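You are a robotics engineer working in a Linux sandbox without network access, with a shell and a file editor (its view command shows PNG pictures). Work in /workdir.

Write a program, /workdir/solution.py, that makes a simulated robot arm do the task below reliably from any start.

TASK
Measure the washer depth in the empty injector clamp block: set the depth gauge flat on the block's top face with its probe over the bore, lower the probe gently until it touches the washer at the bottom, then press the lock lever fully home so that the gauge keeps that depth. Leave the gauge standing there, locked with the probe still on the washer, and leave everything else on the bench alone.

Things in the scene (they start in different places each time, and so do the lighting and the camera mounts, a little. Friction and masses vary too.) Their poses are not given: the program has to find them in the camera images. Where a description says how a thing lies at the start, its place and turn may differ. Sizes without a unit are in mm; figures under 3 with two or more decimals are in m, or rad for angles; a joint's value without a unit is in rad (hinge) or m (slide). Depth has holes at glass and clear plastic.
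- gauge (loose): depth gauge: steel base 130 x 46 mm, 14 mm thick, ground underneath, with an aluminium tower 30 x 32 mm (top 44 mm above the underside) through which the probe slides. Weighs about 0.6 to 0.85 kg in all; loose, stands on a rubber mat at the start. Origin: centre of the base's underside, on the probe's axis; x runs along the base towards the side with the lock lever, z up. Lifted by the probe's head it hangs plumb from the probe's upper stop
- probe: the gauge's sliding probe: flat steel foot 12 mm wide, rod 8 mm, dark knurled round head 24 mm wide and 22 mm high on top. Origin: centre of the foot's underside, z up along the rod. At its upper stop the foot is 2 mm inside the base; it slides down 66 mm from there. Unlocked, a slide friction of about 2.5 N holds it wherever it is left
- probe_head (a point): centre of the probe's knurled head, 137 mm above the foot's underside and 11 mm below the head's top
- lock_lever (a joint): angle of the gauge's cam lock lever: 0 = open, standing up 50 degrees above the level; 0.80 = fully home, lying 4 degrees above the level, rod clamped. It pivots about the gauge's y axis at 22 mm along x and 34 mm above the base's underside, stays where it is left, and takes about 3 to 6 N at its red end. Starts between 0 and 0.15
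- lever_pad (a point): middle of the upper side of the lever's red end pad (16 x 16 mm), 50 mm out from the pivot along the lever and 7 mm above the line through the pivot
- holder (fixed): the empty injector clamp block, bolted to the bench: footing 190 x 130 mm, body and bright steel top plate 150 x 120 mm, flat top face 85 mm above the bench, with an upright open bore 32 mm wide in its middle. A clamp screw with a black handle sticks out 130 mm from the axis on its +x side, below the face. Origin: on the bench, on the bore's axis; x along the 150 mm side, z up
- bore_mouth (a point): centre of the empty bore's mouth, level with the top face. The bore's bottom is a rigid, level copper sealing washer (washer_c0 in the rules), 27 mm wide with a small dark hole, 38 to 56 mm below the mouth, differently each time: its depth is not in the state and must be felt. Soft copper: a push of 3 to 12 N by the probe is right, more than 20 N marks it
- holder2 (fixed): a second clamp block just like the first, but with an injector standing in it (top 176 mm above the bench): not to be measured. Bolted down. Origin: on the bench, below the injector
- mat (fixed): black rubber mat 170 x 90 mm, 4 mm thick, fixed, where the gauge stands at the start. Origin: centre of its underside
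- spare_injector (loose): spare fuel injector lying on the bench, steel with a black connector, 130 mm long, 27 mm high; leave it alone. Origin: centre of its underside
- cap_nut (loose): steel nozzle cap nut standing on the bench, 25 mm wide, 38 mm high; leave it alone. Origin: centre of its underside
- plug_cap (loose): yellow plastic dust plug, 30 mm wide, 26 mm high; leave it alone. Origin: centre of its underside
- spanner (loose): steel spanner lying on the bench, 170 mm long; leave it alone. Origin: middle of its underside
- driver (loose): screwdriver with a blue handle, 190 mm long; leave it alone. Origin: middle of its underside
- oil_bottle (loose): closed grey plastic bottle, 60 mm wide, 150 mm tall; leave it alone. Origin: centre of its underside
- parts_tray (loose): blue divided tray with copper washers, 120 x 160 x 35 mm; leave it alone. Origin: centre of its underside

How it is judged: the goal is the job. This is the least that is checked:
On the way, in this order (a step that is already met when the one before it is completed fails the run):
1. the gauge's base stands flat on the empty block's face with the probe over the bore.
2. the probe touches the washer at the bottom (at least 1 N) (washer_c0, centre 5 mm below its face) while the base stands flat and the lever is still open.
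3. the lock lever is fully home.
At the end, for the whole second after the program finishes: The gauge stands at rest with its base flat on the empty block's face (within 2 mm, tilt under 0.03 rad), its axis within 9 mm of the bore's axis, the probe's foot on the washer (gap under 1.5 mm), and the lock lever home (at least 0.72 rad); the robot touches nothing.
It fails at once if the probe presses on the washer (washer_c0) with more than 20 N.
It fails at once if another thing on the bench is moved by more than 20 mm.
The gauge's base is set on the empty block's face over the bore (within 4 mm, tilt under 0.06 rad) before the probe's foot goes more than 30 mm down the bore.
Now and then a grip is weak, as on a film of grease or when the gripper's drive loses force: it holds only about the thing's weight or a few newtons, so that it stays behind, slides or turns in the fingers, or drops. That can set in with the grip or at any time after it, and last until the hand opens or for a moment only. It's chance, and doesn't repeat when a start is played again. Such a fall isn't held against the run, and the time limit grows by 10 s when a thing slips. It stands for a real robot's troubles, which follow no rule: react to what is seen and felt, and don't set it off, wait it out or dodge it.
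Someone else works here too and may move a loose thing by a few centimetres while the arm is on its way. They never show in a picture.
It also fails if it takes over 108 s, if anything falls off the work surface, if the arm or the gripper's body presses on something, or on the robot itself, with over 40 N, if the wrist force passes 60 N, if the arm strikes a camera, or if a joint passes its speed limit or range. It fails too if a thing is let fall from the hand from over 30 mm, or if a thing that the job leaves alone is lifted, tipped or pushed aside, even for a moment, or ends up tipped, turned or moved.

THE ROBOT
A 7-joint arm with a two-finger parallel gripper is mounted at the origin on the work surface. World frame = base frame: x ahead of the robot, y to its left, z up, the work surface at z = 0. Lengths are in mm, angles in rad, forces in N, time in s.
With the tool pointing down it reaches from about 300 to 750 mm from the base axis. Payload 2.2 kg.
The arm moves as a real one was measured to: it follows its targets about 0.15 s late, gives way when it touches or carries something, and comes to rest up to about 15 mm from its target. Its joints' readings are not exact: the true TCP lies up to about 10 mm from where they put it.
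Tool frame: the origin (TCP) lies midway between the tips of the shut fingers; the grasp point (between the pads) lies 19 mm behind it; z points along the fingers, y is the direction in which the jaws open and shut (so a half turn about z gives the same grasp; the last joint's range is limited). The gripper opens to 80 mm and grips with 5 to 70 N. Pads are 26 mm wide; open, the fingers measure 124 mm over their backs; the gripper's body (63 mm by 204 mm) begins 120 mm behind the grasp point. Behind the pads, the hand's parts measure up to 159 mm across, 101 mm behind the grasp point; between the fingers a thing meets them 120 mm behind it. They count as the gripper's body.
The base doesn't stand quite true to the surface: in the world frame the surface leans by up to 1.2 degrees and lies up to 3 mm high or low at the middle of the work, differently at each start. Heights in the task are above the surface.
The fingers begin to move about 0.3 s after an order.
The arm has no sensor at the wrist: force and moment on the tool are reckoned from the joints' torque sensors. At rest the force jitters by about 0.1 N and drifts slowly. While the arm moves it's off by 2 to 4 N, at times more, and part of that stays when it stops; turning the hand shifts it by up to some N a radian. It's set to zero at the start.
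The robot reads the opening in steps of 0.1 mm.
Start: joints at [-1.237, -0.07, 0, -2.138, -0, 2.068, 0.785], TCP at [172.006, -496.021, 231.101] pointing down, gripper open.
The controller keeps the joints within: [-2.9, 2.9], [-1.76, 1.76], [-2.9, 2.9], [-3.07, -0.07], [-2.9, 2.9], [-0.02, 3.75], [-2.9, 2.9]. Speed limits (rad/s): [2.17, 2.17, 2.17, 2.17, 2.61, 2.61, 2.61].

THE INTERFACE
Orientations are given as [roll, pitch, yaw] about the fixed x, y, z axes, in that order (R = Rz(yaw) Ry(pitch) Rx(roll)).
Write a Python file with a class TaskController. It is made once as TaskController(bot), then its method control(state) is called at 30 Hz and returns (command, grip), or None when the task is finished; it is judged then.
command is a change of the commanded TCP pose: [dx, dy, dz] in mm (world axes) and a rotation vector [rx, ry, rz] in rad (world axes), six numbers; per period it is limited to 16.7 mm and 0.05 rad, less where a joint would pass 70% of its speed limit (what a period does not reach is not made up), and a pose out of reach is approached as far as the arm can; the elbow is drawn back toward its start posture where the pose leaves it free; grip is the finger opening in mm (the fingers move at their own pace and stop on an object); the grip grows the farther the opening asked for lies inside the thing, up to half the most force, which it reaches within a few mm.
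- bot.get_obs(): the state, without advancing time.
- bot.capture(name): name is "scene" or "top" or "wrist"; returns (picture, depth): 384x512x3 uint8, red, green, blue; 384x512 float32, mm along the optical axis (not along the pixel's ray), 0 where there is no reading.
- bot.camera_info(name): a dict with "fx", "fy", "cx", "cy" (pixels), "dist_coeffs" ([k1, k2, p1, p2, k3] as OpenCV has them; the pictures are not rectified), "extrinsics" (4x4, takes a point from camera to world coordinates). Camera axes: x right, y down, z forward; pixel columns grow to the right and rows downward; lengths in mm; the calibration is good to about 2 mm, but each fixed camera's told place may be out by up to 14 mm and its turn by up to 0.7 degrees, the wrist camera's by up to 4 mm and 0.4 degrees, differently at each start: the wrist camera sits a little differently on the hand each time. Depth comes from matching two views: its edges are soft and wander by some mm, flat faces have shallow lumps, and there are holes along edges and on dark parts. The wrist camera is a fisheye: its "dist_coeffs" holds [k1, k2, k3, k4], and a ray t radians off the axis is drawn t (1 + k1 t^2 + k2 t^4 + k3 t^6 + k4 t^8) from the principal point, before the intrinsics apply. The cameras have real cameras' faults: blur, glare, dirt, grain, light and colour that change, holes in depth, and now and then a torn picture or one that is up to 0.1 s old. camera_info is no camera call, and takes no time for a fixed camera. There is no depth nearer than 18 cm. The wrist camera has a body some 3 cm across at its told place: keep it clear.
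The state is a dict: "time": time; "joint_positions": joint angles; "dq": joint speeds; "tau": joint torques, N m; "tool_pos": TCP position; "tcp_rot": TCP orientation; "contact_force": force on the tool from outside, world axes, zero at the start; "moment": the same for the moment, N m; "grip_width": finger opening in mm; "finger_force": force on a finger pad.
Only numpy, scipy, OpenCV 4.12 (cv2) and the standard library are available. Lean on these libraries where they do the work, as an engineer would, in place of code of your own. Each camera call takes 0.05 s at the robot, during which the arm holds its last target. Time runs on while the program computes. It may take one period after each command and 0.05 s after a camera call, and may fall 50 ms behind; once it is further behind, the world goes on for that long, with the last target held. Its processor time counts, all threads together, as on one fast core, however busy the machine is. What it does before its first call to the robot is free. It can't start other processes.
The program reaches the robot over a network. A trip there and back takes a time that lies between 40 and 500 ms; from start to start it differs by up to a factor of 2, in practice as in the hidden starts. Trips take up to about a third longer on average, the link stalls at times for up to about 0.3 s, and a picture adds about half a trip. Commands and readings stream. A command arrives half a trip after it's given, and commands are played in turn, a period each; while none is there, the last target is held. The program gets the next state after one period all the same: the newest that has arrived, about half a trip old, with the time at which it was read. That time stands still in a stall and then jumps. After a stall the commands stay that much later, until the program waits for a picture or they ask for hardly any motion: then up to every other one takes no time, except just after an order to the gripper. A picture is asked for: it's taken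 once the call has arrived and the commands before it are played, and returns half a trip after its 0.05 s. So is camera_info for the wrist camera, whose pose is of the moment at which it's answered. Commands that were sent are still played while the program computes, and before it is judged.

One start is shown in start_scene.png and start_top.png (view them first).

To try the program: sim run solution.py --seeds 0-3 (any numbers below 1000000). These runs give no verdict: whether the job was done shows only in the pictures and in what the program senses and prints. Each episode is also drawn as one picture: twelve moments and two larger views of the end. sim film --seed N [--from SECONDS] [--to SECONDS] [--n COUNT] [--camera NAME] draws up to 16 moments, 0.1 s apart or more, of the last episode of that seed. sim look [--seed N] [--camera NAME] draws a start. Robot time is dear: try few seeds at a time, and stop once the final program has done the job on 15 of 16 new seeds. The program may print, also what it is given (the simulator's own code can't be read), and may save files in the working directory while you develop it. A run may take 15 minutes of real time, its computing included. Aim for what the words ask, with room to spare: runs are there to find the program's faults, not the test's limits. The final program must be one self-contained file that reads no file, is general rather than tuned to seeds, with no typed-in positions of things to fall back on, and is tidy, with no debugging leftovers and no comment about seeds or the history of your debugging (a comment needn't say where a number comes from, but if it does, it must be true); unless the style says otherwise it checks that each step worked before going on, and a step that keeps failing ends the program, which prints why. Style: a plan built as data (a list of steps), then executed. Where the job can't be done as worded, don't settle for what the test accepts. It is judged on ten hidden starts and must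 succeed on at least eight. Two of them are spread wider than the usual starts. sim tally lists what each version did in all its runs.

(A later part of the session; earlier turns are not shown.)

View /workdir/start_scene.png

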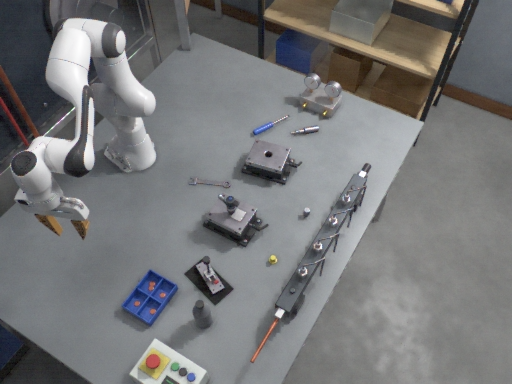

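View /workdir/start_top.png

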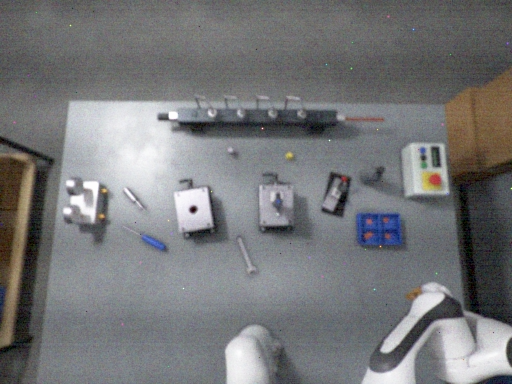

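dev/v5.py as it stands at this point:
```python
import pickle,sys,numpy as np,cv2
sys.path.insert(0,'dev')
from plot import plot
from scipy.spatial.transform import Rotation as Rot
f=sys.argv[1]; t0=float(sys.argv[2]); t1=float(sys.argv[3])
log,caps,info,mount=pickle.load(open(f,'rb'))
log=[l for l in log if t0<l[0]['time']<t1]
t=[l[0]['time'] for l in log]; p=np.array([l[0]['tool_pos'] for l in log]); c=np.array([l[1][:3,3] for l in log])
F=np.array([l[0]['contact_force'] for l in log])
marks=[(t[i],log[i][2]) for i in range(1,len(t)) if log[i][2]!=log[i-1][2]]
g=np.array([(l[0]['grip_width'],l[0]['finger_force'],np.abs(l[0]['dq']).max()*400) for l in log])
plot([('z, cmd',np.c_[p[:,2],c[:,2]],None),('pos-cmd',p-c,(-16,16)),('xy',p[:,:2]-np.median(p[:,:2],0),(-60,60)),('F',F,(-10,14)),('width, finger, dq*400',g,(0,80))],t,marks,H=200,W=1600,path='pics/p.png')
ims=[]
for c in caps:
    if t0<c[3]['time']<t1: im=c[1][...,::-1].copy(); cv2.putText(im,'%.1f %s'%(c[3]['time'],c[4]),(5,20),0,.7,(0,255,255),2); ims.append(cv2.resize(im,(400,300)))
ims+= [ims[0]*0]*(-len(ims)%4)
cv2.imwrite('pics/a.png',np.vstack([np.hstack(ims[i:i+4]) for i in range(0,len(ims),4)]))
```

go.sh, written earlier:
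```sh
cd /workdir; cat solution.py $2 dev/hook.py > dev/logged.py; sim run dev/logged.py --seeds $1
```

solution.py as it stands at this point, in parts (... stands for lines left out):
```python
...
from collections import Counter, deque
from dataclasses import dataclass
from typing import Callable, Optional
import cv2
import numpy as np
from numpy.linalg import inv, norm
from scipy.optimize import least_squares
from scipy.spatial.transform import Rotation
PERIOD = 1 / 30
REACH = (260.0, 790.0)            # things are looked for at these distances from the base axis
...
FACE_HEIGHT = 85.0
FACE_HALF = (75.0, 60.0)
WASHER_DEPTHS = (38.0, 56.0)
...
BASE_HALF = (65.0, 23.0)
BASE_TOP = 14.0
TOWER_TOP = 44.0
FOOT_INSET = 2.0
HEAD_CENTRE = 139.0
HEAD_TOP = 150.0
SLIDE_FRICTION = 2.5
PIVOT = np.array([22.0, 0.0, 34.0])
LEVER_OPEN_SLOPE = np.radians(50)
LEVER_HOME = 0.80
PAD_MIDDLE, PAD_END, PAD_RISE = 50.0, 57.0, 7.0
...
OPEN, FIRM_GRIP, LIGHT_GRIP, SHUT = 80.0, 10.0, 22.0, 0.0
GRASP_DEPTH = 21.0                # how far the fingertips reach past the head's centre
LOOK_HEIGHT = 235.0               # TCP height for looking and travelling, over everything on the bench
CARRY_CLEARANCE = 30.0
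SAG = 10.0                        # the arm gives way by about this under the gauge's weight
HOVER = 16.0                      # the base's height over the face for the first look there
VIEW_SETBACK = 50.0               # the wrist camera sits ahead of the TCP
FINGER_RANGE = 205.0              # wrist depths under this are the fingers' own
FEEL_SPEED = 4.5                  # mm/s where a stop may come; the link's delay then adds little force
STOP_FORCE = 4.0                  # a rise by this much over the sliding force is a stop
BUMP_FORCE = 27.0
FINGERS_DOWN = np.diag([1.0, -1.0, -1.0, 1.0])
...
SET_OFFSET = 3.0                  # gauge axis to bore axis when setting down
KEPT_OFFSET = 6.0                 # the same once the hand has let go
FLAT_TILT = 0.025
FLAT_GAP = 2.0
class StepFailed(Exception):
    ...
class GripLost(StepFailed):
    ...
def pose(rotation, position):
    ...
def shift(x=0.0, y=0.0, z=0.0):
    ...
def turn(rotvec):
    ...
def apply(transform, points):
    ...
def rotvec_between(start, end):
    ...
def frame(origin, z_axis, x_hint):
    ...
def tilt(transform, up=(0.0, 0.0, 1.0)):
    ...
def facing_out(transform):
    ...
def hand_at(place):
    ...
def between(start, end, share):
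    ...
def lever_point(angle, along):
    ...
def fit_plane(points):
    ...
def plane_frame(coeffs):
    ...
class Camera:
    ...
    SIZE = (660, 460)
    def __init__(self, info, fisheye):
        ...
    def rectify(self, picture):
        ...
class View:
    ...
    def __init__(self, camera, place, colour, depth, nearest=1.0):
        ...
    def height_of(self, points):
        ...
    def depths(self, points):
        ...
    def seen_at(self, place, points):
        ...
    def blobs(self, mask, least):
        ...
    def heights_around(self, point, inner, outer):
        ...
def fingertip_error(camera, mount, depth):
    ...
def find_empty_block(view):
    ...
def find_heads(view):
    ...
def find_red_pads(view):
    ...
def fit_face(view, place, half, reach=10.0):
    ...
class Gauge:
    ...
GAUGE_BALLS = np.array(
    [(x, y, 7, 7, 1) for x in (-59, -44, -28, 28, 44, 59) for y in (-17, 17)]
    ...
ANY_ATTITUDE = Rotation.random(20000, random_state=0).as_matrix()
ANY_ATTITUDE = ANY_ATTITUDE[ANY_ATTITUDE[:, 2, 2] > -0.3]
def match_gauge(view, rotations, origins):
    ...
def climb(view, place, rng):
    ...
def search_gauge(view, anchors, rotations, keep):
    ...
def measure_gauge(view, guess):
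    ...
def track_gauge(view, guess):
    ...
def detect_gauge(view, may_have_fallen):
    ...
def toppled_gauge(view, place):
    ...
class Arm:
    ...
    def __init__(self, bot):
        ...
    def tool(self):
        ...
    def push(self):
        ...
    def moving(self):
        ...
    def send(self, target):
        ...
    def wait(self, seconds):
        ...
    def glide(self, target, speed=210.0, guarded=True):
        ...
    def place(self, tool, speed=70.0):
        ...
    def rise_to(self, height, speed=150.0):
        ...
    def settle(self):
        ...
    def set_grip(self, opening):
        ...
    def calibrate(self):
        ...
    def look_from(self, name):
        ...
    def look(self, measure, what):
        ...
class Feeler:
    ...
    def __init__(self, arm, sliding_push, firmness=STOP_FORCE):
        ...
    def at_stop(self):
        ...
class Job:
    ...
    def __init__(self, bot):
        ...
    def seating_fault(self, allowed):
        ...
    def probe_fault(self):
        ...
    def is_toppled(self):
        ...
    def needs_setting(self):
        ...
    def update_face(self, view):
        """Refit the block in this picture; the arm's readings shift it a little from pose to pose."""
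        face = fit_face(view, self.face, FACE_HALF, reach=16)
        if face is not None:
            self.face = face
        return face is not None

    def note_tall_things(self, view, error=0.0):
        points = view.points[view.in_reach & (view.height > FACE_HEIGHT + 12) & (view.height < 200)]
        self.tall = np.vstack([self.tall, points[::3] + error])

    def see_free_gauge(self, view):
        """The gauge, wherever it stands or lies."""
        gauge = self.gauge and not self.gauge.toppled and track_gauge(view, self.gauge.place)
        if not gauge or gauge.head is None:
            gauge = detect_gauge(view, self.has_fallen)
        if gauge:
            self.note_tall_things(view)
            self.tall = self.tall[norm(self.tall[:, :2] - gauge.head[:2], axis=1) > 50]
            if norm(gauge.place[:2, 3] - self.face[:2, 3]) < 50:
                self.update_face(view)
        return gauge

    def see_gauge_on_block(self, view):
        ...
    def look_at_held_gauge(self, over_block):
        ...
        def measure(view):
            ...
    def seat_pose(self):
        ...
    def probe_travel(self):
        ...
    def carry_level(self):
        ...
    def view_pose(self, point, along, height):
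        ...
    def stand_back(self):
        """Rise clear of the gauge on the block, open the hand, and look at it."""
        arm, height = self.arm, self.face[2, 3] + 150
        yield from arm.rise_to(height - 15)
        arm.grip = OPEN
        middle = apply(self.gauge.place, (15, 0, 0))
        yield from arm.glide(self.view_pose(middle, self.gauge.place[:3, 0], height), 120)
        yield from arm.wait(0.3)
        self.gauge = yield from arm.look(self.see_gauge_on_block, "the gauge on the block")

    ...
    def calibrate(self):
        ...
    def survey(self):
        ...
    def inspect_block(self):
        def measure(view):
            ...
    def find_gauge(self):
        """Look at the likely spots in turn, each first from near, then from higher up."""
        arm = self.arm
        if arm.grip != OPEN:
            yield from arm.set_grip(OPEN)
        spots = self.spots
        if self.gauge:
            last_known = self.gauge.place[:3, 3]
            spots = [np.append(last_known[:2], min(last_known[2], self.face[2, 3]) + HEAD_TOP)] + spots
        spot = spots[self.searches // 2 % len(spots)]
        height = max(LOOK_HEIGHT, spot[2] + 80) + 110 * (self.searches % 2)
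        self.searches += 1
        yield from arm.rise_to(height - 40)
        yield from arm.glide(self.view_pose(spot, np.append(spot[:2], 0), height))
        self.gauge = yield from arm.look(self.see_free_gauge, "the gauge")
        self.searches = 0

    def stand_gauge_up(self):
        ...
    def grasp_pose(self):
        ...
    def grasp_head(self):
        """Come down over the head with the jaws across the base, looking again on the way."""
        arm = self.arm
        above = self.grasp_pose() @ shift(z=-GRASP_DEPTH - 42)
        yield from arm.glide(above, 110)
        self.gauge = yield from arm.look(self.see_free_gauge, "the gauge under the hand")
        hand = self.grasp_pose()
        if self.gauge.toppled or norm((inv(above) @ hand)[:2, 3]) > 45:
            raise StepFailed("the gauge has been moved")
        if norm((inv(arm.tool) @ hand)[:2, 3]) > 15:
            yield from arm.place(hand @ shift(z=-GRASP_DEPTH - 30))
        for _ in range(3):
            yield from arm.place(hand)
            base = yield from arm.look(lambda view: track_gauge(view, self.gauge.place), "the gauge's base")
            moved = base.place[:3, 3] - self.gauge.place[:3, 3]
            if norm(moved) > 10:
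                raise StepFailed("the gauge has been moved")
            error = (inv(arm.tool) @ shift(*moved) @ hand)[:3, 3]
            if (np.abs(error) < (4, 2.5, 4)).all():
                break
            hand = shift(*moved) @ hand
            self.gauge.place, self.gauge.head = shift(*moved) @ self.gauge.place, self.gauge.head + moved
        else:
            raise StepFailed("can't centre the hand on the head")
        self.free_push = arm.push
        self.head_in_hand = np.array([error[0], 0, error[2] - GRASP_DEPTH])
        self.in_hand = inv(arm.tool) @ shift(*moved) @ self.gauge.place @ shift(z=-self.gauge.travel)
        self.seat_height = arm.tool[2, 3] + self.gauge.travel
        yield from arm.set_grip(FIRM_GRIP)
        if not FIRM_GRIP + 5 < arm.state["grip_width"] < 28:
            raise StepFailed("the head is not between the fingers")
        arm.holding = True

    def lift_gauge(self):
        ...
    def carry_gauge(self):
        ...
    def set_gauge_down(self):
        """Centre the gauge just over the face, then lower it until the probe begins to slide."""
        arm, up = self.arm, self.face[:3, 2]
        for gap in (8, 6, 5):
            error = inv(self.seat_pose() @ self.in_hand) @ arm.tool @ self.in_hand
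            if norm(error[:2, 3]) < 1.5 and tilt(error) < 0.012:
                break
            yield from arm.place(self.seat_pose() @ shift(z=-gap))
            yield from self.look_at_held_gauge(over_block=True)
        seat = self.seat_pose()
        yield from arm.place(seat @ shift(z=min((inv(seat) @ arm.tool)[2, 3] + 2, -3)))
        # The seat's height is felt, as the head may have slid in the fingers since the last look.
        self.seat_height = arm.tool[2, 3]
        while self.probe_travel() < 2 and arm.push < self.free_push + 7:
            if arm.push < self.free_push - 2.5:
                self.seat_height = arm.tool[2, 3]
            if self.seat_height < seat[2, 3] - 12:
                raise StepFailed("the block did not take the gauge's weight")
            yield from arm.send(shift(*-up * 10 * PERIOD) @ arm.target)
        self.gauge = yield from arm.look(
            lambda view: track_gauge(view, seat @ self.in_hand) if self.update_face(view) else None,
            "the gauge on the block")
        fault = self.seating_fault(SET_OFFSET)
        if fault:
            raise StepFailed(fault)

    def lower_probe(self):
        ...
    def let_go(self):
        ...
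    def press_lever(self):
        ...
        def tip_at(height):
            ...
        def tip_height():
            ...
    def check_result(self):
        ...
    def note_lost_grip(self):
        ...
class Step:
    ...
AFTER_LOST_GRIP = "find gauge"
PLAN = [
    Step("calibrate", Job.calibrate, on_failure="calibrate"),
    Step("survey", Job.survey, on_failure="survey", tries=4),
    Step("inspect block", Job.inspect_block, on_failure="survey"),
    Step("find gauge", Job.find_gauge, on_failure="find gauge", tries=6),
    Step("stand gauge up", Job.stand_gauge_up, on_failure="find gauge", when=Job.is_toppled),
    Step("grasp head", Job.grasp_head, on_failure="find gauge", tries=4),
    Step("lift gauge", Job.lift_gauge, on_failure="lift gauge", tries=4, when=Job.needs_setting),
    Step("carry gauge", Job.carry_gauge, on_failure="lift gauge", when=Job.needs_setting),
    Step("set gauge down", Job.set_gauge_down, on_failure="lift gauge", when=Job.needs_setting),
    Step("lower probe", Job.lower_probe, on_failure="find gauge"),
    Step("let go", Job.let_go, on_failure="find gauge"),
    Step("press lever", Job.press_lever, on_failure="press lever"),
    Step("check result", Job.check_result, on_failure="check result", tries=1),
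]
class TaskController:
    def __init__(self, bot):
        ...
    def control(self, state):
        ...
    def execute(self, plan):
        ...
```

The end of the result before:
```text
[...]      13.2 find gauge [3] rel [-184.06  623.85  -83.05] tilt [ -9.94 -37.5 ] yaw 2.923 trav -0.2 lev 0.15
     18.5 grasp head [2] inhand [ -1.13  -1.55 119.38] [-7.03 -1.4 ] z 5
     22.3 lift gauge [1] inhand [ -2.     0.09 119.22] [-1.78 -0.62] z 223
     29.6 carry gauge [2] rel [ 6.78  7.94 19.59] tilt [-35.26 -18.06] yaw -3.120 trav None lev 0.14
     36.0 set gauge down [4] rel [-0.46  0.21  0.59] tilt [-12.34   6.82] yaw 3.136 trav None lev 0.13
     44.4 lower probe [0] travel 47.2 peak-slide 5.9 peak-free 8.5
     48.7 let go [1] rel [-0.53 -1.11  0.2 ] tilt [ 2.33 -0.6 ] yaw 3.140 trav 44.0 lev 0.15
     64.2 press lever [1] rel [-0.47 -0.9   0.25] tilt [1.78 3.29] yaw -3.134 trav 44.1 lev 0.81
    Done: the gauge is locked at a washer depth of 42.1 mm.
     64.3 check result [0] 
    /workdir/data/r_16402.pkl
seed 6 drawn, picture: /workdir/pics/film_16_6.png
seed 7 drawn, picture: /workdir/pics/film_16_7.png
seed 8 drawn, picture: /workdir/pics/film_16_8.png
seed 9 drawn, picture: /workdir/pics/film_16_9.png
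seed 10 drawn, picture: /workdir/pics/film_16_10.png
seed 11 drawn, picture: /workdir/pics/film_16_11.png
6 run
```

```bash
cd /workdir; cat > dev/t2.py <<'EOF'
import pickle,glob,sys,time,numpy as np
sys.path.insert(0,'.')
from solution import *
np.set_printoptions(precision=2,suppress=True,linewidth=170)
def tool(o): return pose(Rotation.from_euler('xyz',o['tcp_rot']).as_matrix(),o['tool_pos'])
ims=[]
for f in sorted(glob.glob('data/r_*')):
    log,caps,info,mount=pickle.load(open(f,'rb'))
    h=[(l[0]['finger_force'],l[0]['grip_width']) for l in log if l[2] in('lift gauge','carry gauge','set gauge down','lower probe')]
    print(f,np.min(h,0),np.max(h,0))
    if len(ims)<6:
        c=[c for c in caps if c[4]=='grasp head'][0]; v=View(Camera(info['wrist'],True),tool(c[3])@mount,c[1],c[2],205)
        m=v.in_reach&(v.height>97)&(v.height<200); im=v.colour[...,::-1].copy(); im[m]=(0,0,255)
        im[cv2.erode(m.astype(np.uint8),np.ones((5,5),np.uint8))>0]=(0,255,0); ims.append(im)
cv2.imwrite('pics/b.png',np.vstack([np.hstack(ims[:3]),np.hstack(ims[3:])]))
EOF
python3 dev/t2.py;  python3 dev/v5.py data/r_16402.pkl 28 50
```

View /workdir/pics/b.png

View /workdir/pics/p.png

```text
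data/r_13345.pkl [35.   20.92] [35.   20.92]
data/r_13347.pkl [35.   20.92] [35.   20.92]
data/r_13348.pkl [35.   20.92] [35.   20.92]
data/r_13350.pkl [35.   20.92] [35.   20.92]
data/r_16349.pkl [35.   20.92] [35.   20.92]
data/r_16402.pkl [35.   20.92] [35.   20.92]
data/r_7767.pkl [35.   20.92] [35.   20.92]
data/r_7768.pkl [35.   20.92] [35.   20.92]
data/r_7770.pkl [35.   20.92] [35.   20.92]
data/r_7771.pkl [35.   20.92] [35.   20.92]
```

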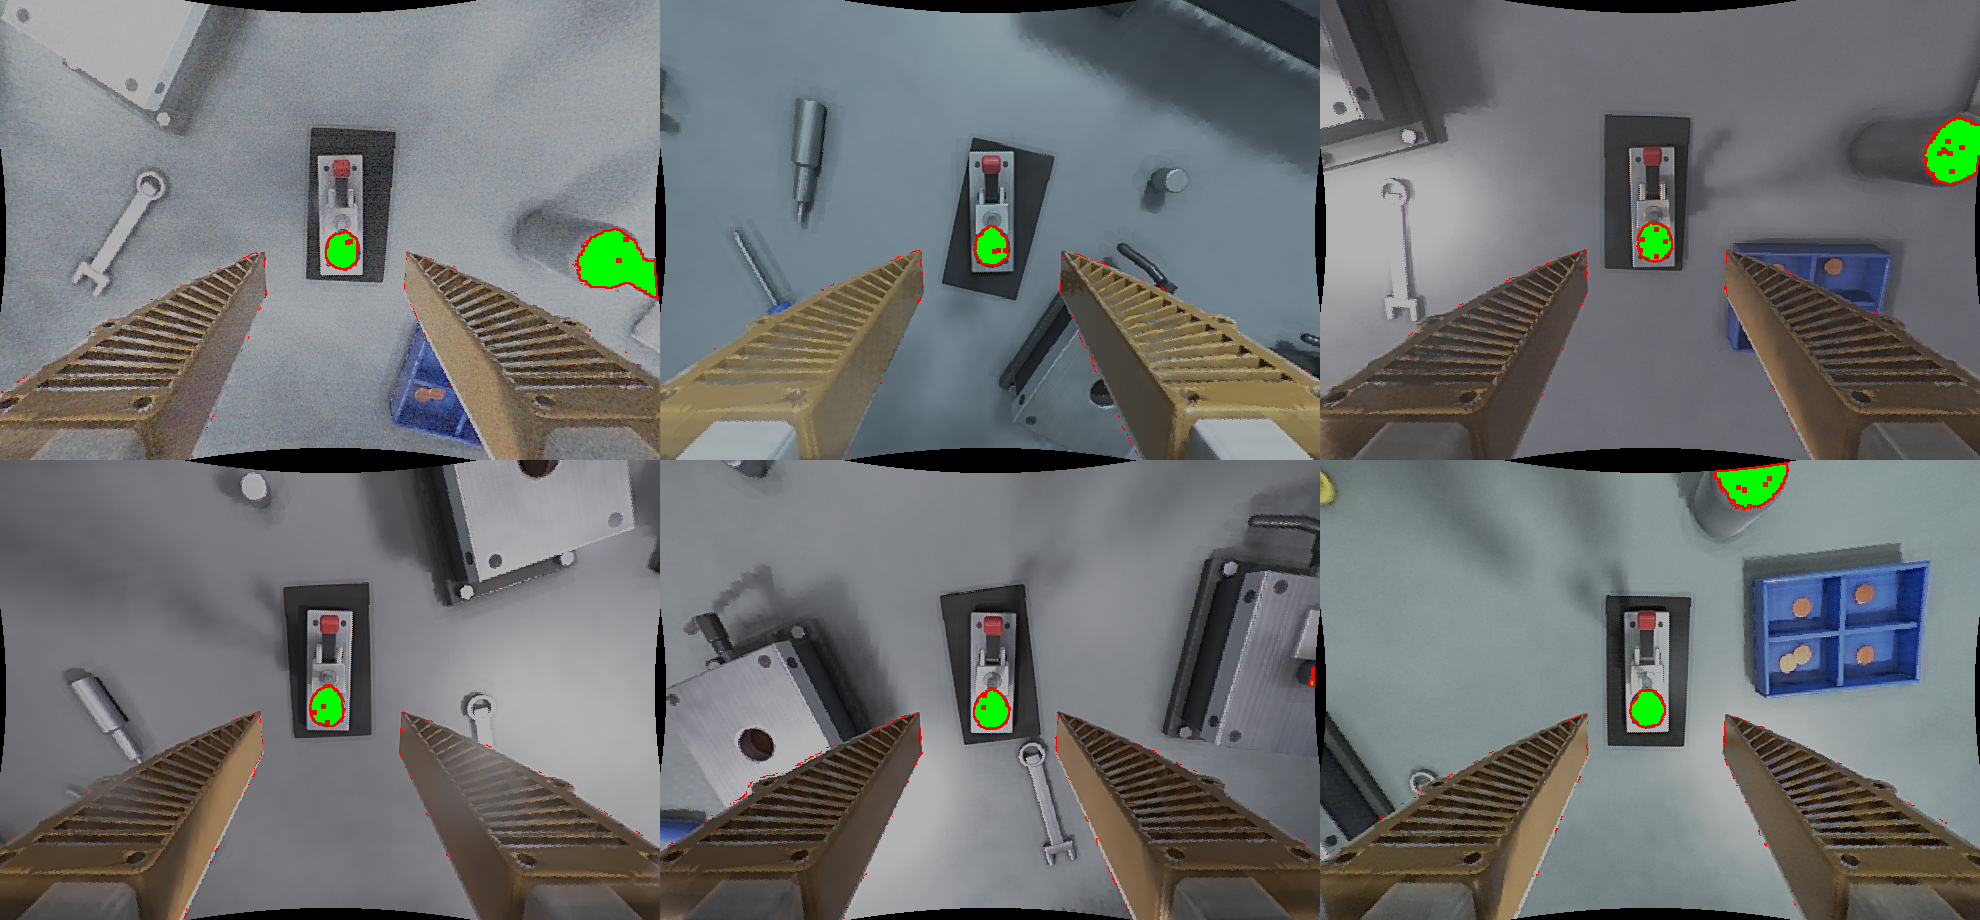

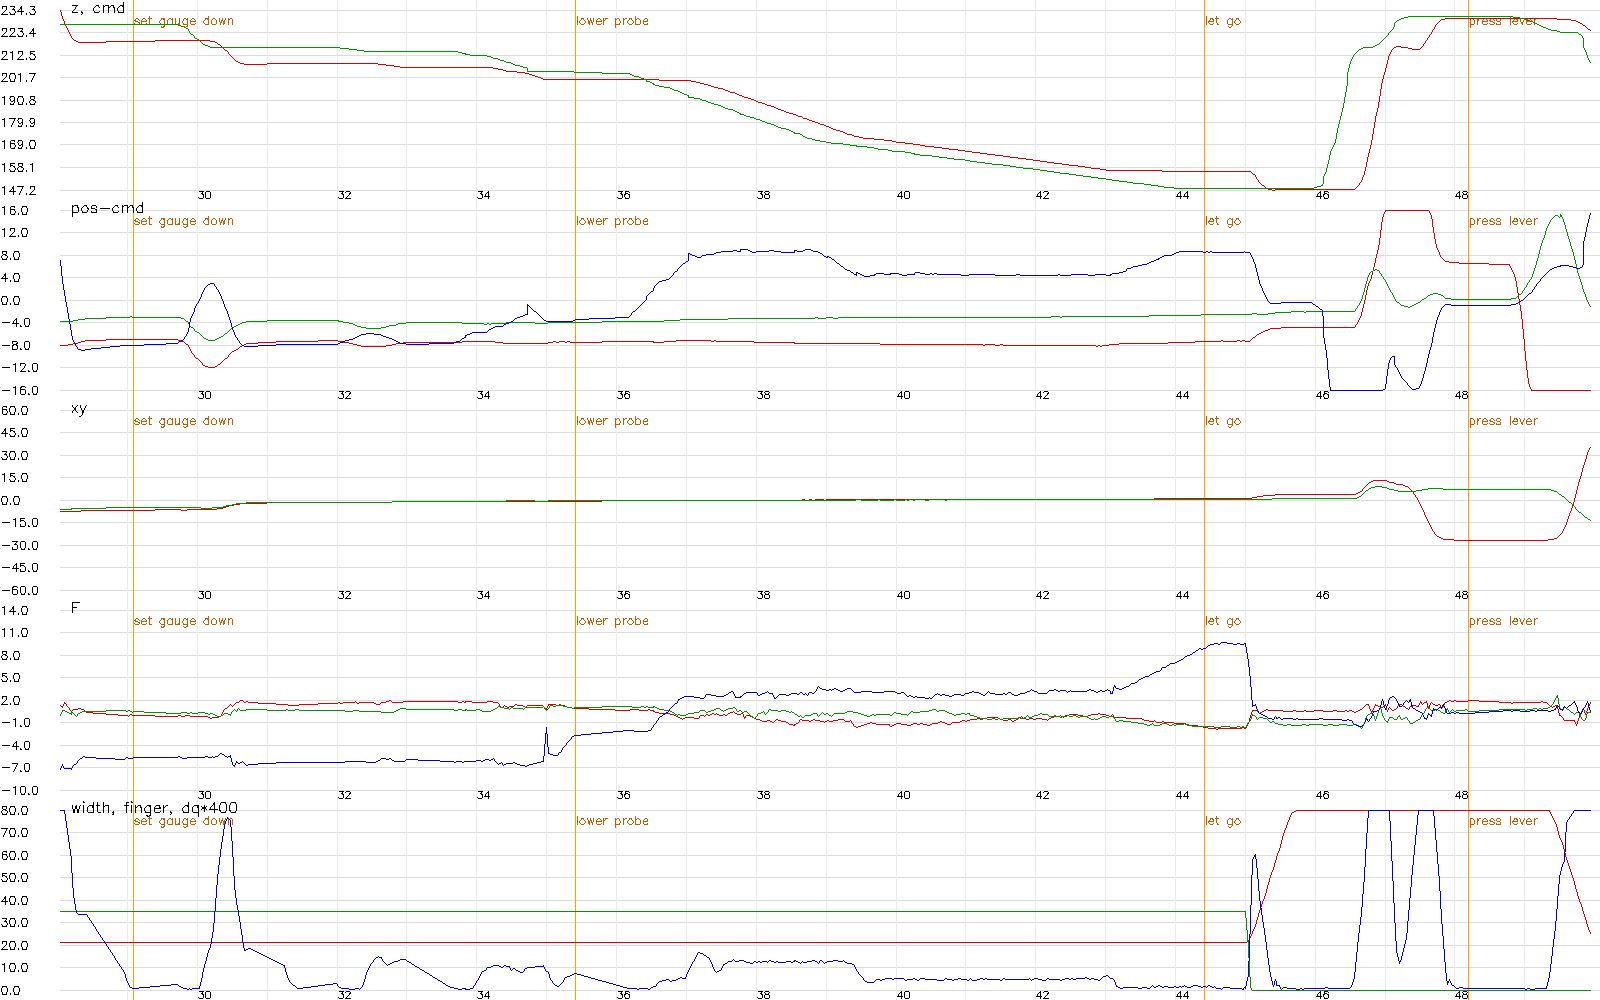

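```bash
cd /workdir; python3 - <<'EOF'
s=open('solution.py').read()
def rep(a,b):
    global s
    assert s.count(a)==1,a
    s=s.replace(a,b)
def cut(a,b,new):
    global s
    i=s.index(a); j=s.index(b,i); s=s[:i]+new+s[j:]
cut("    def note_tall_things(","    def see_free_gauge",'''    def note_tall_things(self, view, error=0.0):
        tall = (view.in_reach & (view.height > FACE_HEIGHT + 12) & (view.height < 200)).astype(np.uint8)
        solid = cv2.morphologyEx(tall, cv2.MORPH_OPEN, np.ones((4, 4), np.uint8)) & tall
        self.tall = np.vstack([self.tall, view.points[solid > 0][::2] + error])

''')
cut("        self.seat_height = arm.tool[2, 3]\n","        self.gauge = yield from arm.look(\n",'''        self.seat_height, unloaded = arm.tool[2, 3], 0
        while (unloaded < 6 or self.probe_travel() < 2) and arm.push < self.free_push + 7:
            yield from arm.send(shift(*-up * 10 * PERIOD) @ arm.target)
            unloaded += 1
            if arm.push < self.free_push - 2.5:
                self.seat_height, unloaded = arm.tool[2, 3], 0
            if self.seat_height < seat[2, 3] - 12:
                raise StepFailed("the block did not take the gauge's weight")
''')
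open('solution.py','w').write(s)
EOF
cat > dev/drop.py <<'EOF'

# ---- fault injection: let go for a moment when this far from the block
_send=Arm.send; _carry=Job.carry_gauge; _D={'done':False,'j':None,'n':0}
def _s(self,t):
    j=_D['j']
    if j and not _D['done'] and norm(t[:2,3]-j.face[:2,3])<DIST: _D['done']=True; _D['n']=14
    if _D['n']>0:
        _D['n']-=1; self.grip=34 if _D['n'] else FIRM_GRIP
    yield from _send(self,t)
Arm.send=_s
def _c(j):
    _D['j']=j; yield from _carry(j)
PLAN=[Step(s.name,_c,s.on_failure,s.tries,s.when) if s.name=='carry gauge' else s for s in PLAN]
EOF
(echo "DIST=235"; cat dev/drop.py) > dev/d1.py; (echo "DIST=140"; cat dev/drop.py) > dev/d2.py
sh dev/go.sh 7 dev/d1.py; sh dev/go.sh 10 dev/d2.py
```

```text
seed 7: ran (72.88 s, 0.77 s of it while the program computed)
  peaks (forces smoothed over 0.04 s; joint_speed as a share of its limit): {'wrist_N': 9.57, 'joint_speed': 0.43}
  printed:
      0.2 calibrate [1] trip 0.18
      0.8 survey [1] 
      7.0 inspect block [3] face [498.63  73.98  92.37] washer 46.083097378697815
      9.1 find gauge [1] rel [ -87.27 -183.77  -81.02] tilt [ 7.94 -0.35] yaw -2.594 trav 0.1 lev 0.03
     15.0 grasp head [2] inhand [  0.01  -2.62 118.95] [-16.99   3.77] z 15
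     17.3 lift gauge [1] inhand [ -0.6   -3.06 118.78] [-4.71 22.02] z 120
     18.7 carry gauge [0] rel [ -96.41 -185.25   23.79] tilt [20.07 13.35] yaw -2.588 trav None lev 0.03
    18.7 s: 'carry gauge' failed: the gauge slipped out of the fingers
     22.9 find gauge [1] rel [ -99.97 -173.8   -80.7 ] tilt [-2.85  4.3 ] yaw -2.609 trav 2.2 lev 0.09
     29.7 grasp head [2] inhand [ -2.44  -0.32 117.75] [-16.73  -5.74] z 15
     32.1 lift gauge [1] inhand [ -3.8   -0.51 117.69] [2.6  3.67] z 120
     35.3 carry gauge [1] rel [ 7.53  3.31 19.33] tilt [-16.3   -8.98] yaw -3.117 trav None lev 0.07
     44.1 set gauge down [4] rel [2.29 0.07 0.16] tilt [-2.74 -4.56] yaw 3.132 trav None lev 0.09
     50.7 lower probe [0] travel 48.3 peak-slide 6.1 peak-free 6.9
     55.1 let go [1] rel [ 2.64 -0.09  0.09] tilt [-1.01 -6.62] yaw 3.136 trav 48.2 lev 0.08
     71.2 press lever [1] rel [2.12 0.   0.08] tilt [-1.02  5.32] yaw 3.127 trav 48.2 lev 0.81
    Done: the gauge is locked at a washer depth of 46.2 mm.
     71.2 check result [0] 
    /workdir/data/r_21894.pkl
seed 7 drawn, picture: /workdir/pics/film_17_7.png
1 run
seed 10: stopped at 108.01 s: out of time (108.01 s, 2.47 s of it while the program computed)
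  peaks (forces smoothed over 0.04 s; joint_speed as a share of its limit): {'wrist_N': 9.54, 'joint_speed': 0.46}
  printed:
      0.2 calibrate [1] trip 0.21
      0.8 survey [1] 
      6.2 inspect block [1] face [519.26 162.31  90.79] washer 40.89241388131288
      8.5 find gauge [1] rel [ -29.45 -225.23  -81.99] tilt [ 4.87 13.45] yaw -0.389 trav 0.1 lev 0.06
     14.5 grasp head [2] inhand [ -0.3   -2.14 119.55] [-11.72  -6.52] z 7
     17.0 lift gauge [1] inhand [ -0.97  -1.31 119.24] [-5.08  9.4 ] z 120
     19.1 carry gauge [0] rel [ -22.84 -225.27   30.35] tilt [-17.92  -2.68] yaw -0.375 trav None lev 0.05
    19.1 s: 'carry gauge' failed: the gauge slipped out of the fingers
     23.4 find gauge [1] rel [   1.9  -102.26  -63.47] tilt [  13.57 -998.85] yaw 0.015 trav 0.0 lev None
     41.2 stand gauge up [1] rel [  14.38 -110.52  -62.63] tilt [  11.56 -998.5 ] yaw 0.015 trav 0.0 lev None
    41.2 s: 'stand gauge up' failed: the gauge is still lying down
     43.1 find gauge [1] rel [  18.34 -111.32  -62.27] tilt [ -18.   -998.24] yaw -0.017 trav 0.0 lev None
     62.3 stand gauge up [1] rel [  32.44 -113.76  -63.21] tilt [ -28.27 -998.38] yaw -0.027 trav 0.0 lev None
    62.3 s: 'stand gauge up' failed: the gauge is still lying down
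     64.3 find gauge [1] rel [  34.28 -113.73  -63.15] tilt [ -39.05 -997.96] yaw -0.039 trav 0.0 lev None
     82.6 stand gauge up [1] rel [ 44.8  -91.93 -86.93] tilt [-2.26  0.39] yaw 0.014 trav 2.1 lev 0.06
     88.6 grasp head [2] inhand [ -0.74  -1.37 119.26] [-9.56 12.32] z 4
     91.2 lift gauge [1] inhand [ -1.12  -1.24 118.93] [-5.35  8.91] z 120
     93.8 carry gauge [1] rel [-8.87 -3.64 20.7 ] tilt [18.33  1.84] yaw 0.029 trav None lev 0.07
    102.7 set gauge down [4] rel [-1.35 -0.36 -0.32] tilt [-8.05 -5.97] yaw -0.001 trav None lev 0.08
    /workdir/data/r_23145.pkl
    107.8 lower probe [0] travel 43.2 peak-slide 2.3 peak-free 2.9
seed 10 drawn, picture: /workdir/pics/film_18_10.png
1 run
```

```bash
cd /workdir; python3 dev/v5.py data/r_23145.pkl 18 85; sim film --seed 10 --from 26 --to 41 --n 16 --camera wrist
```

View /workdir/pics/p.png

View /workdir/pics/a.png

```text
picture: /workdir/pics/part_0_10.png
```

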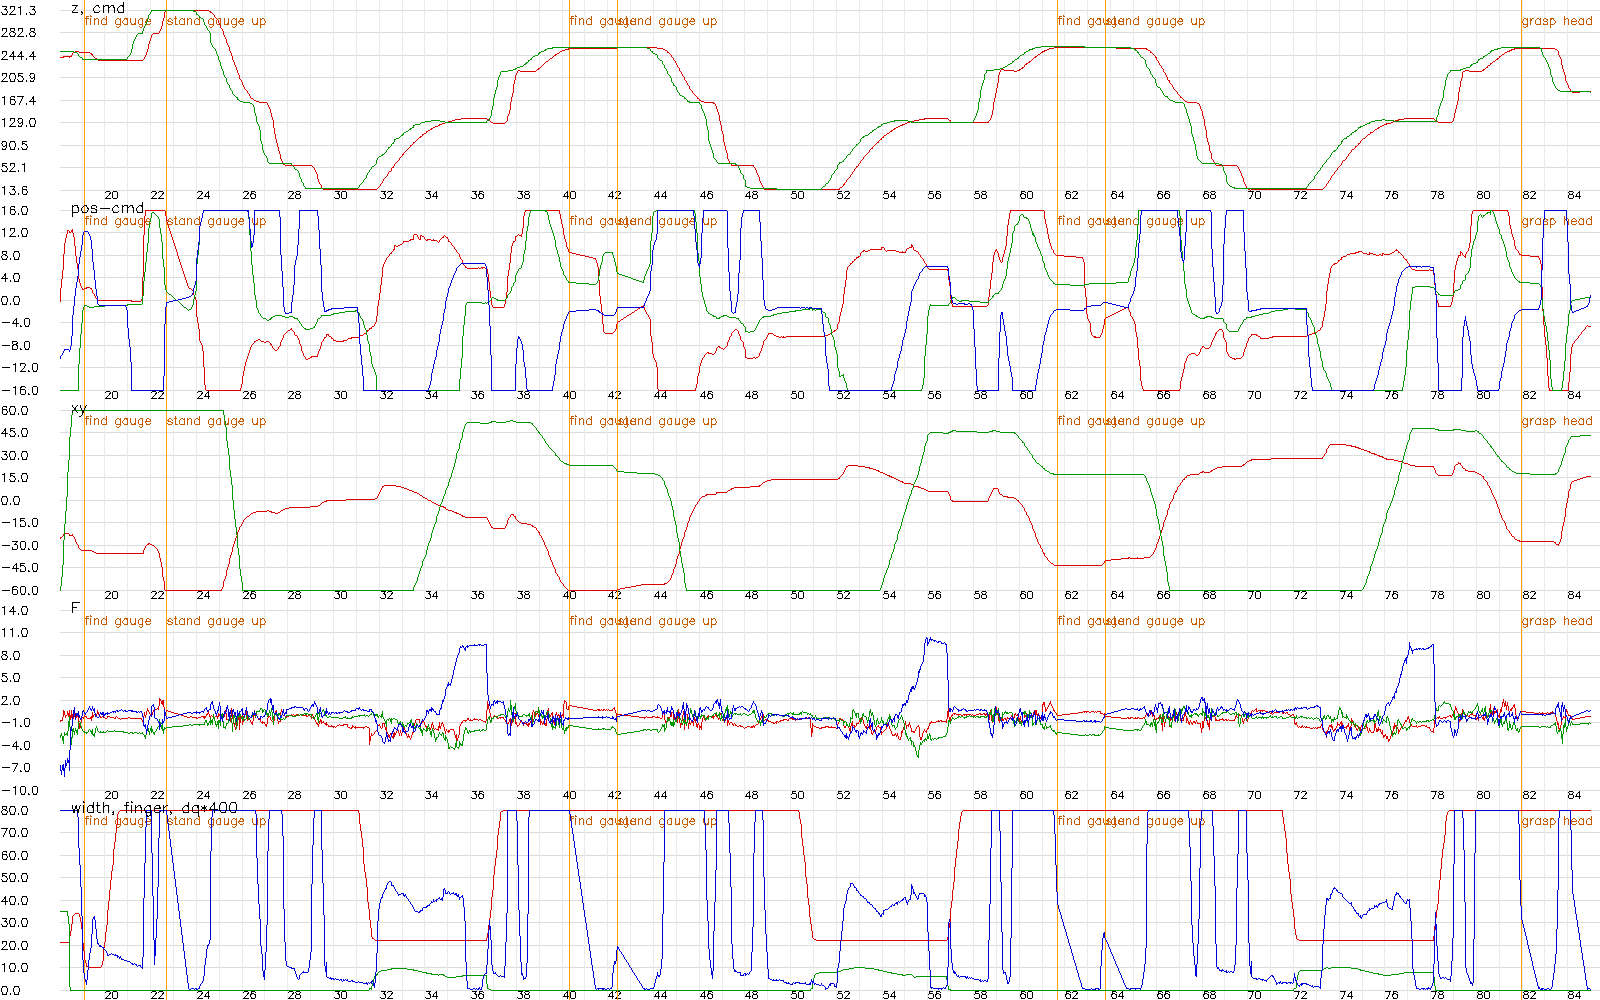

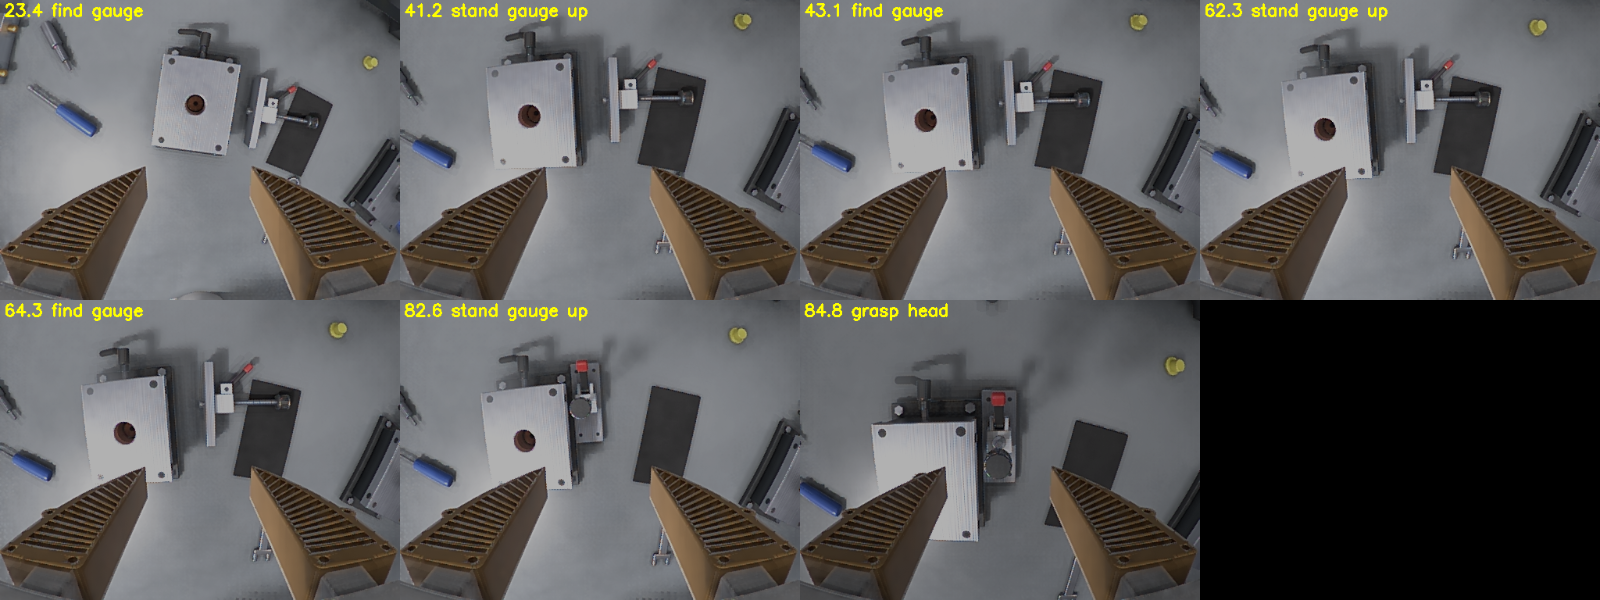

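View /workdir/pics/part_0_10.png

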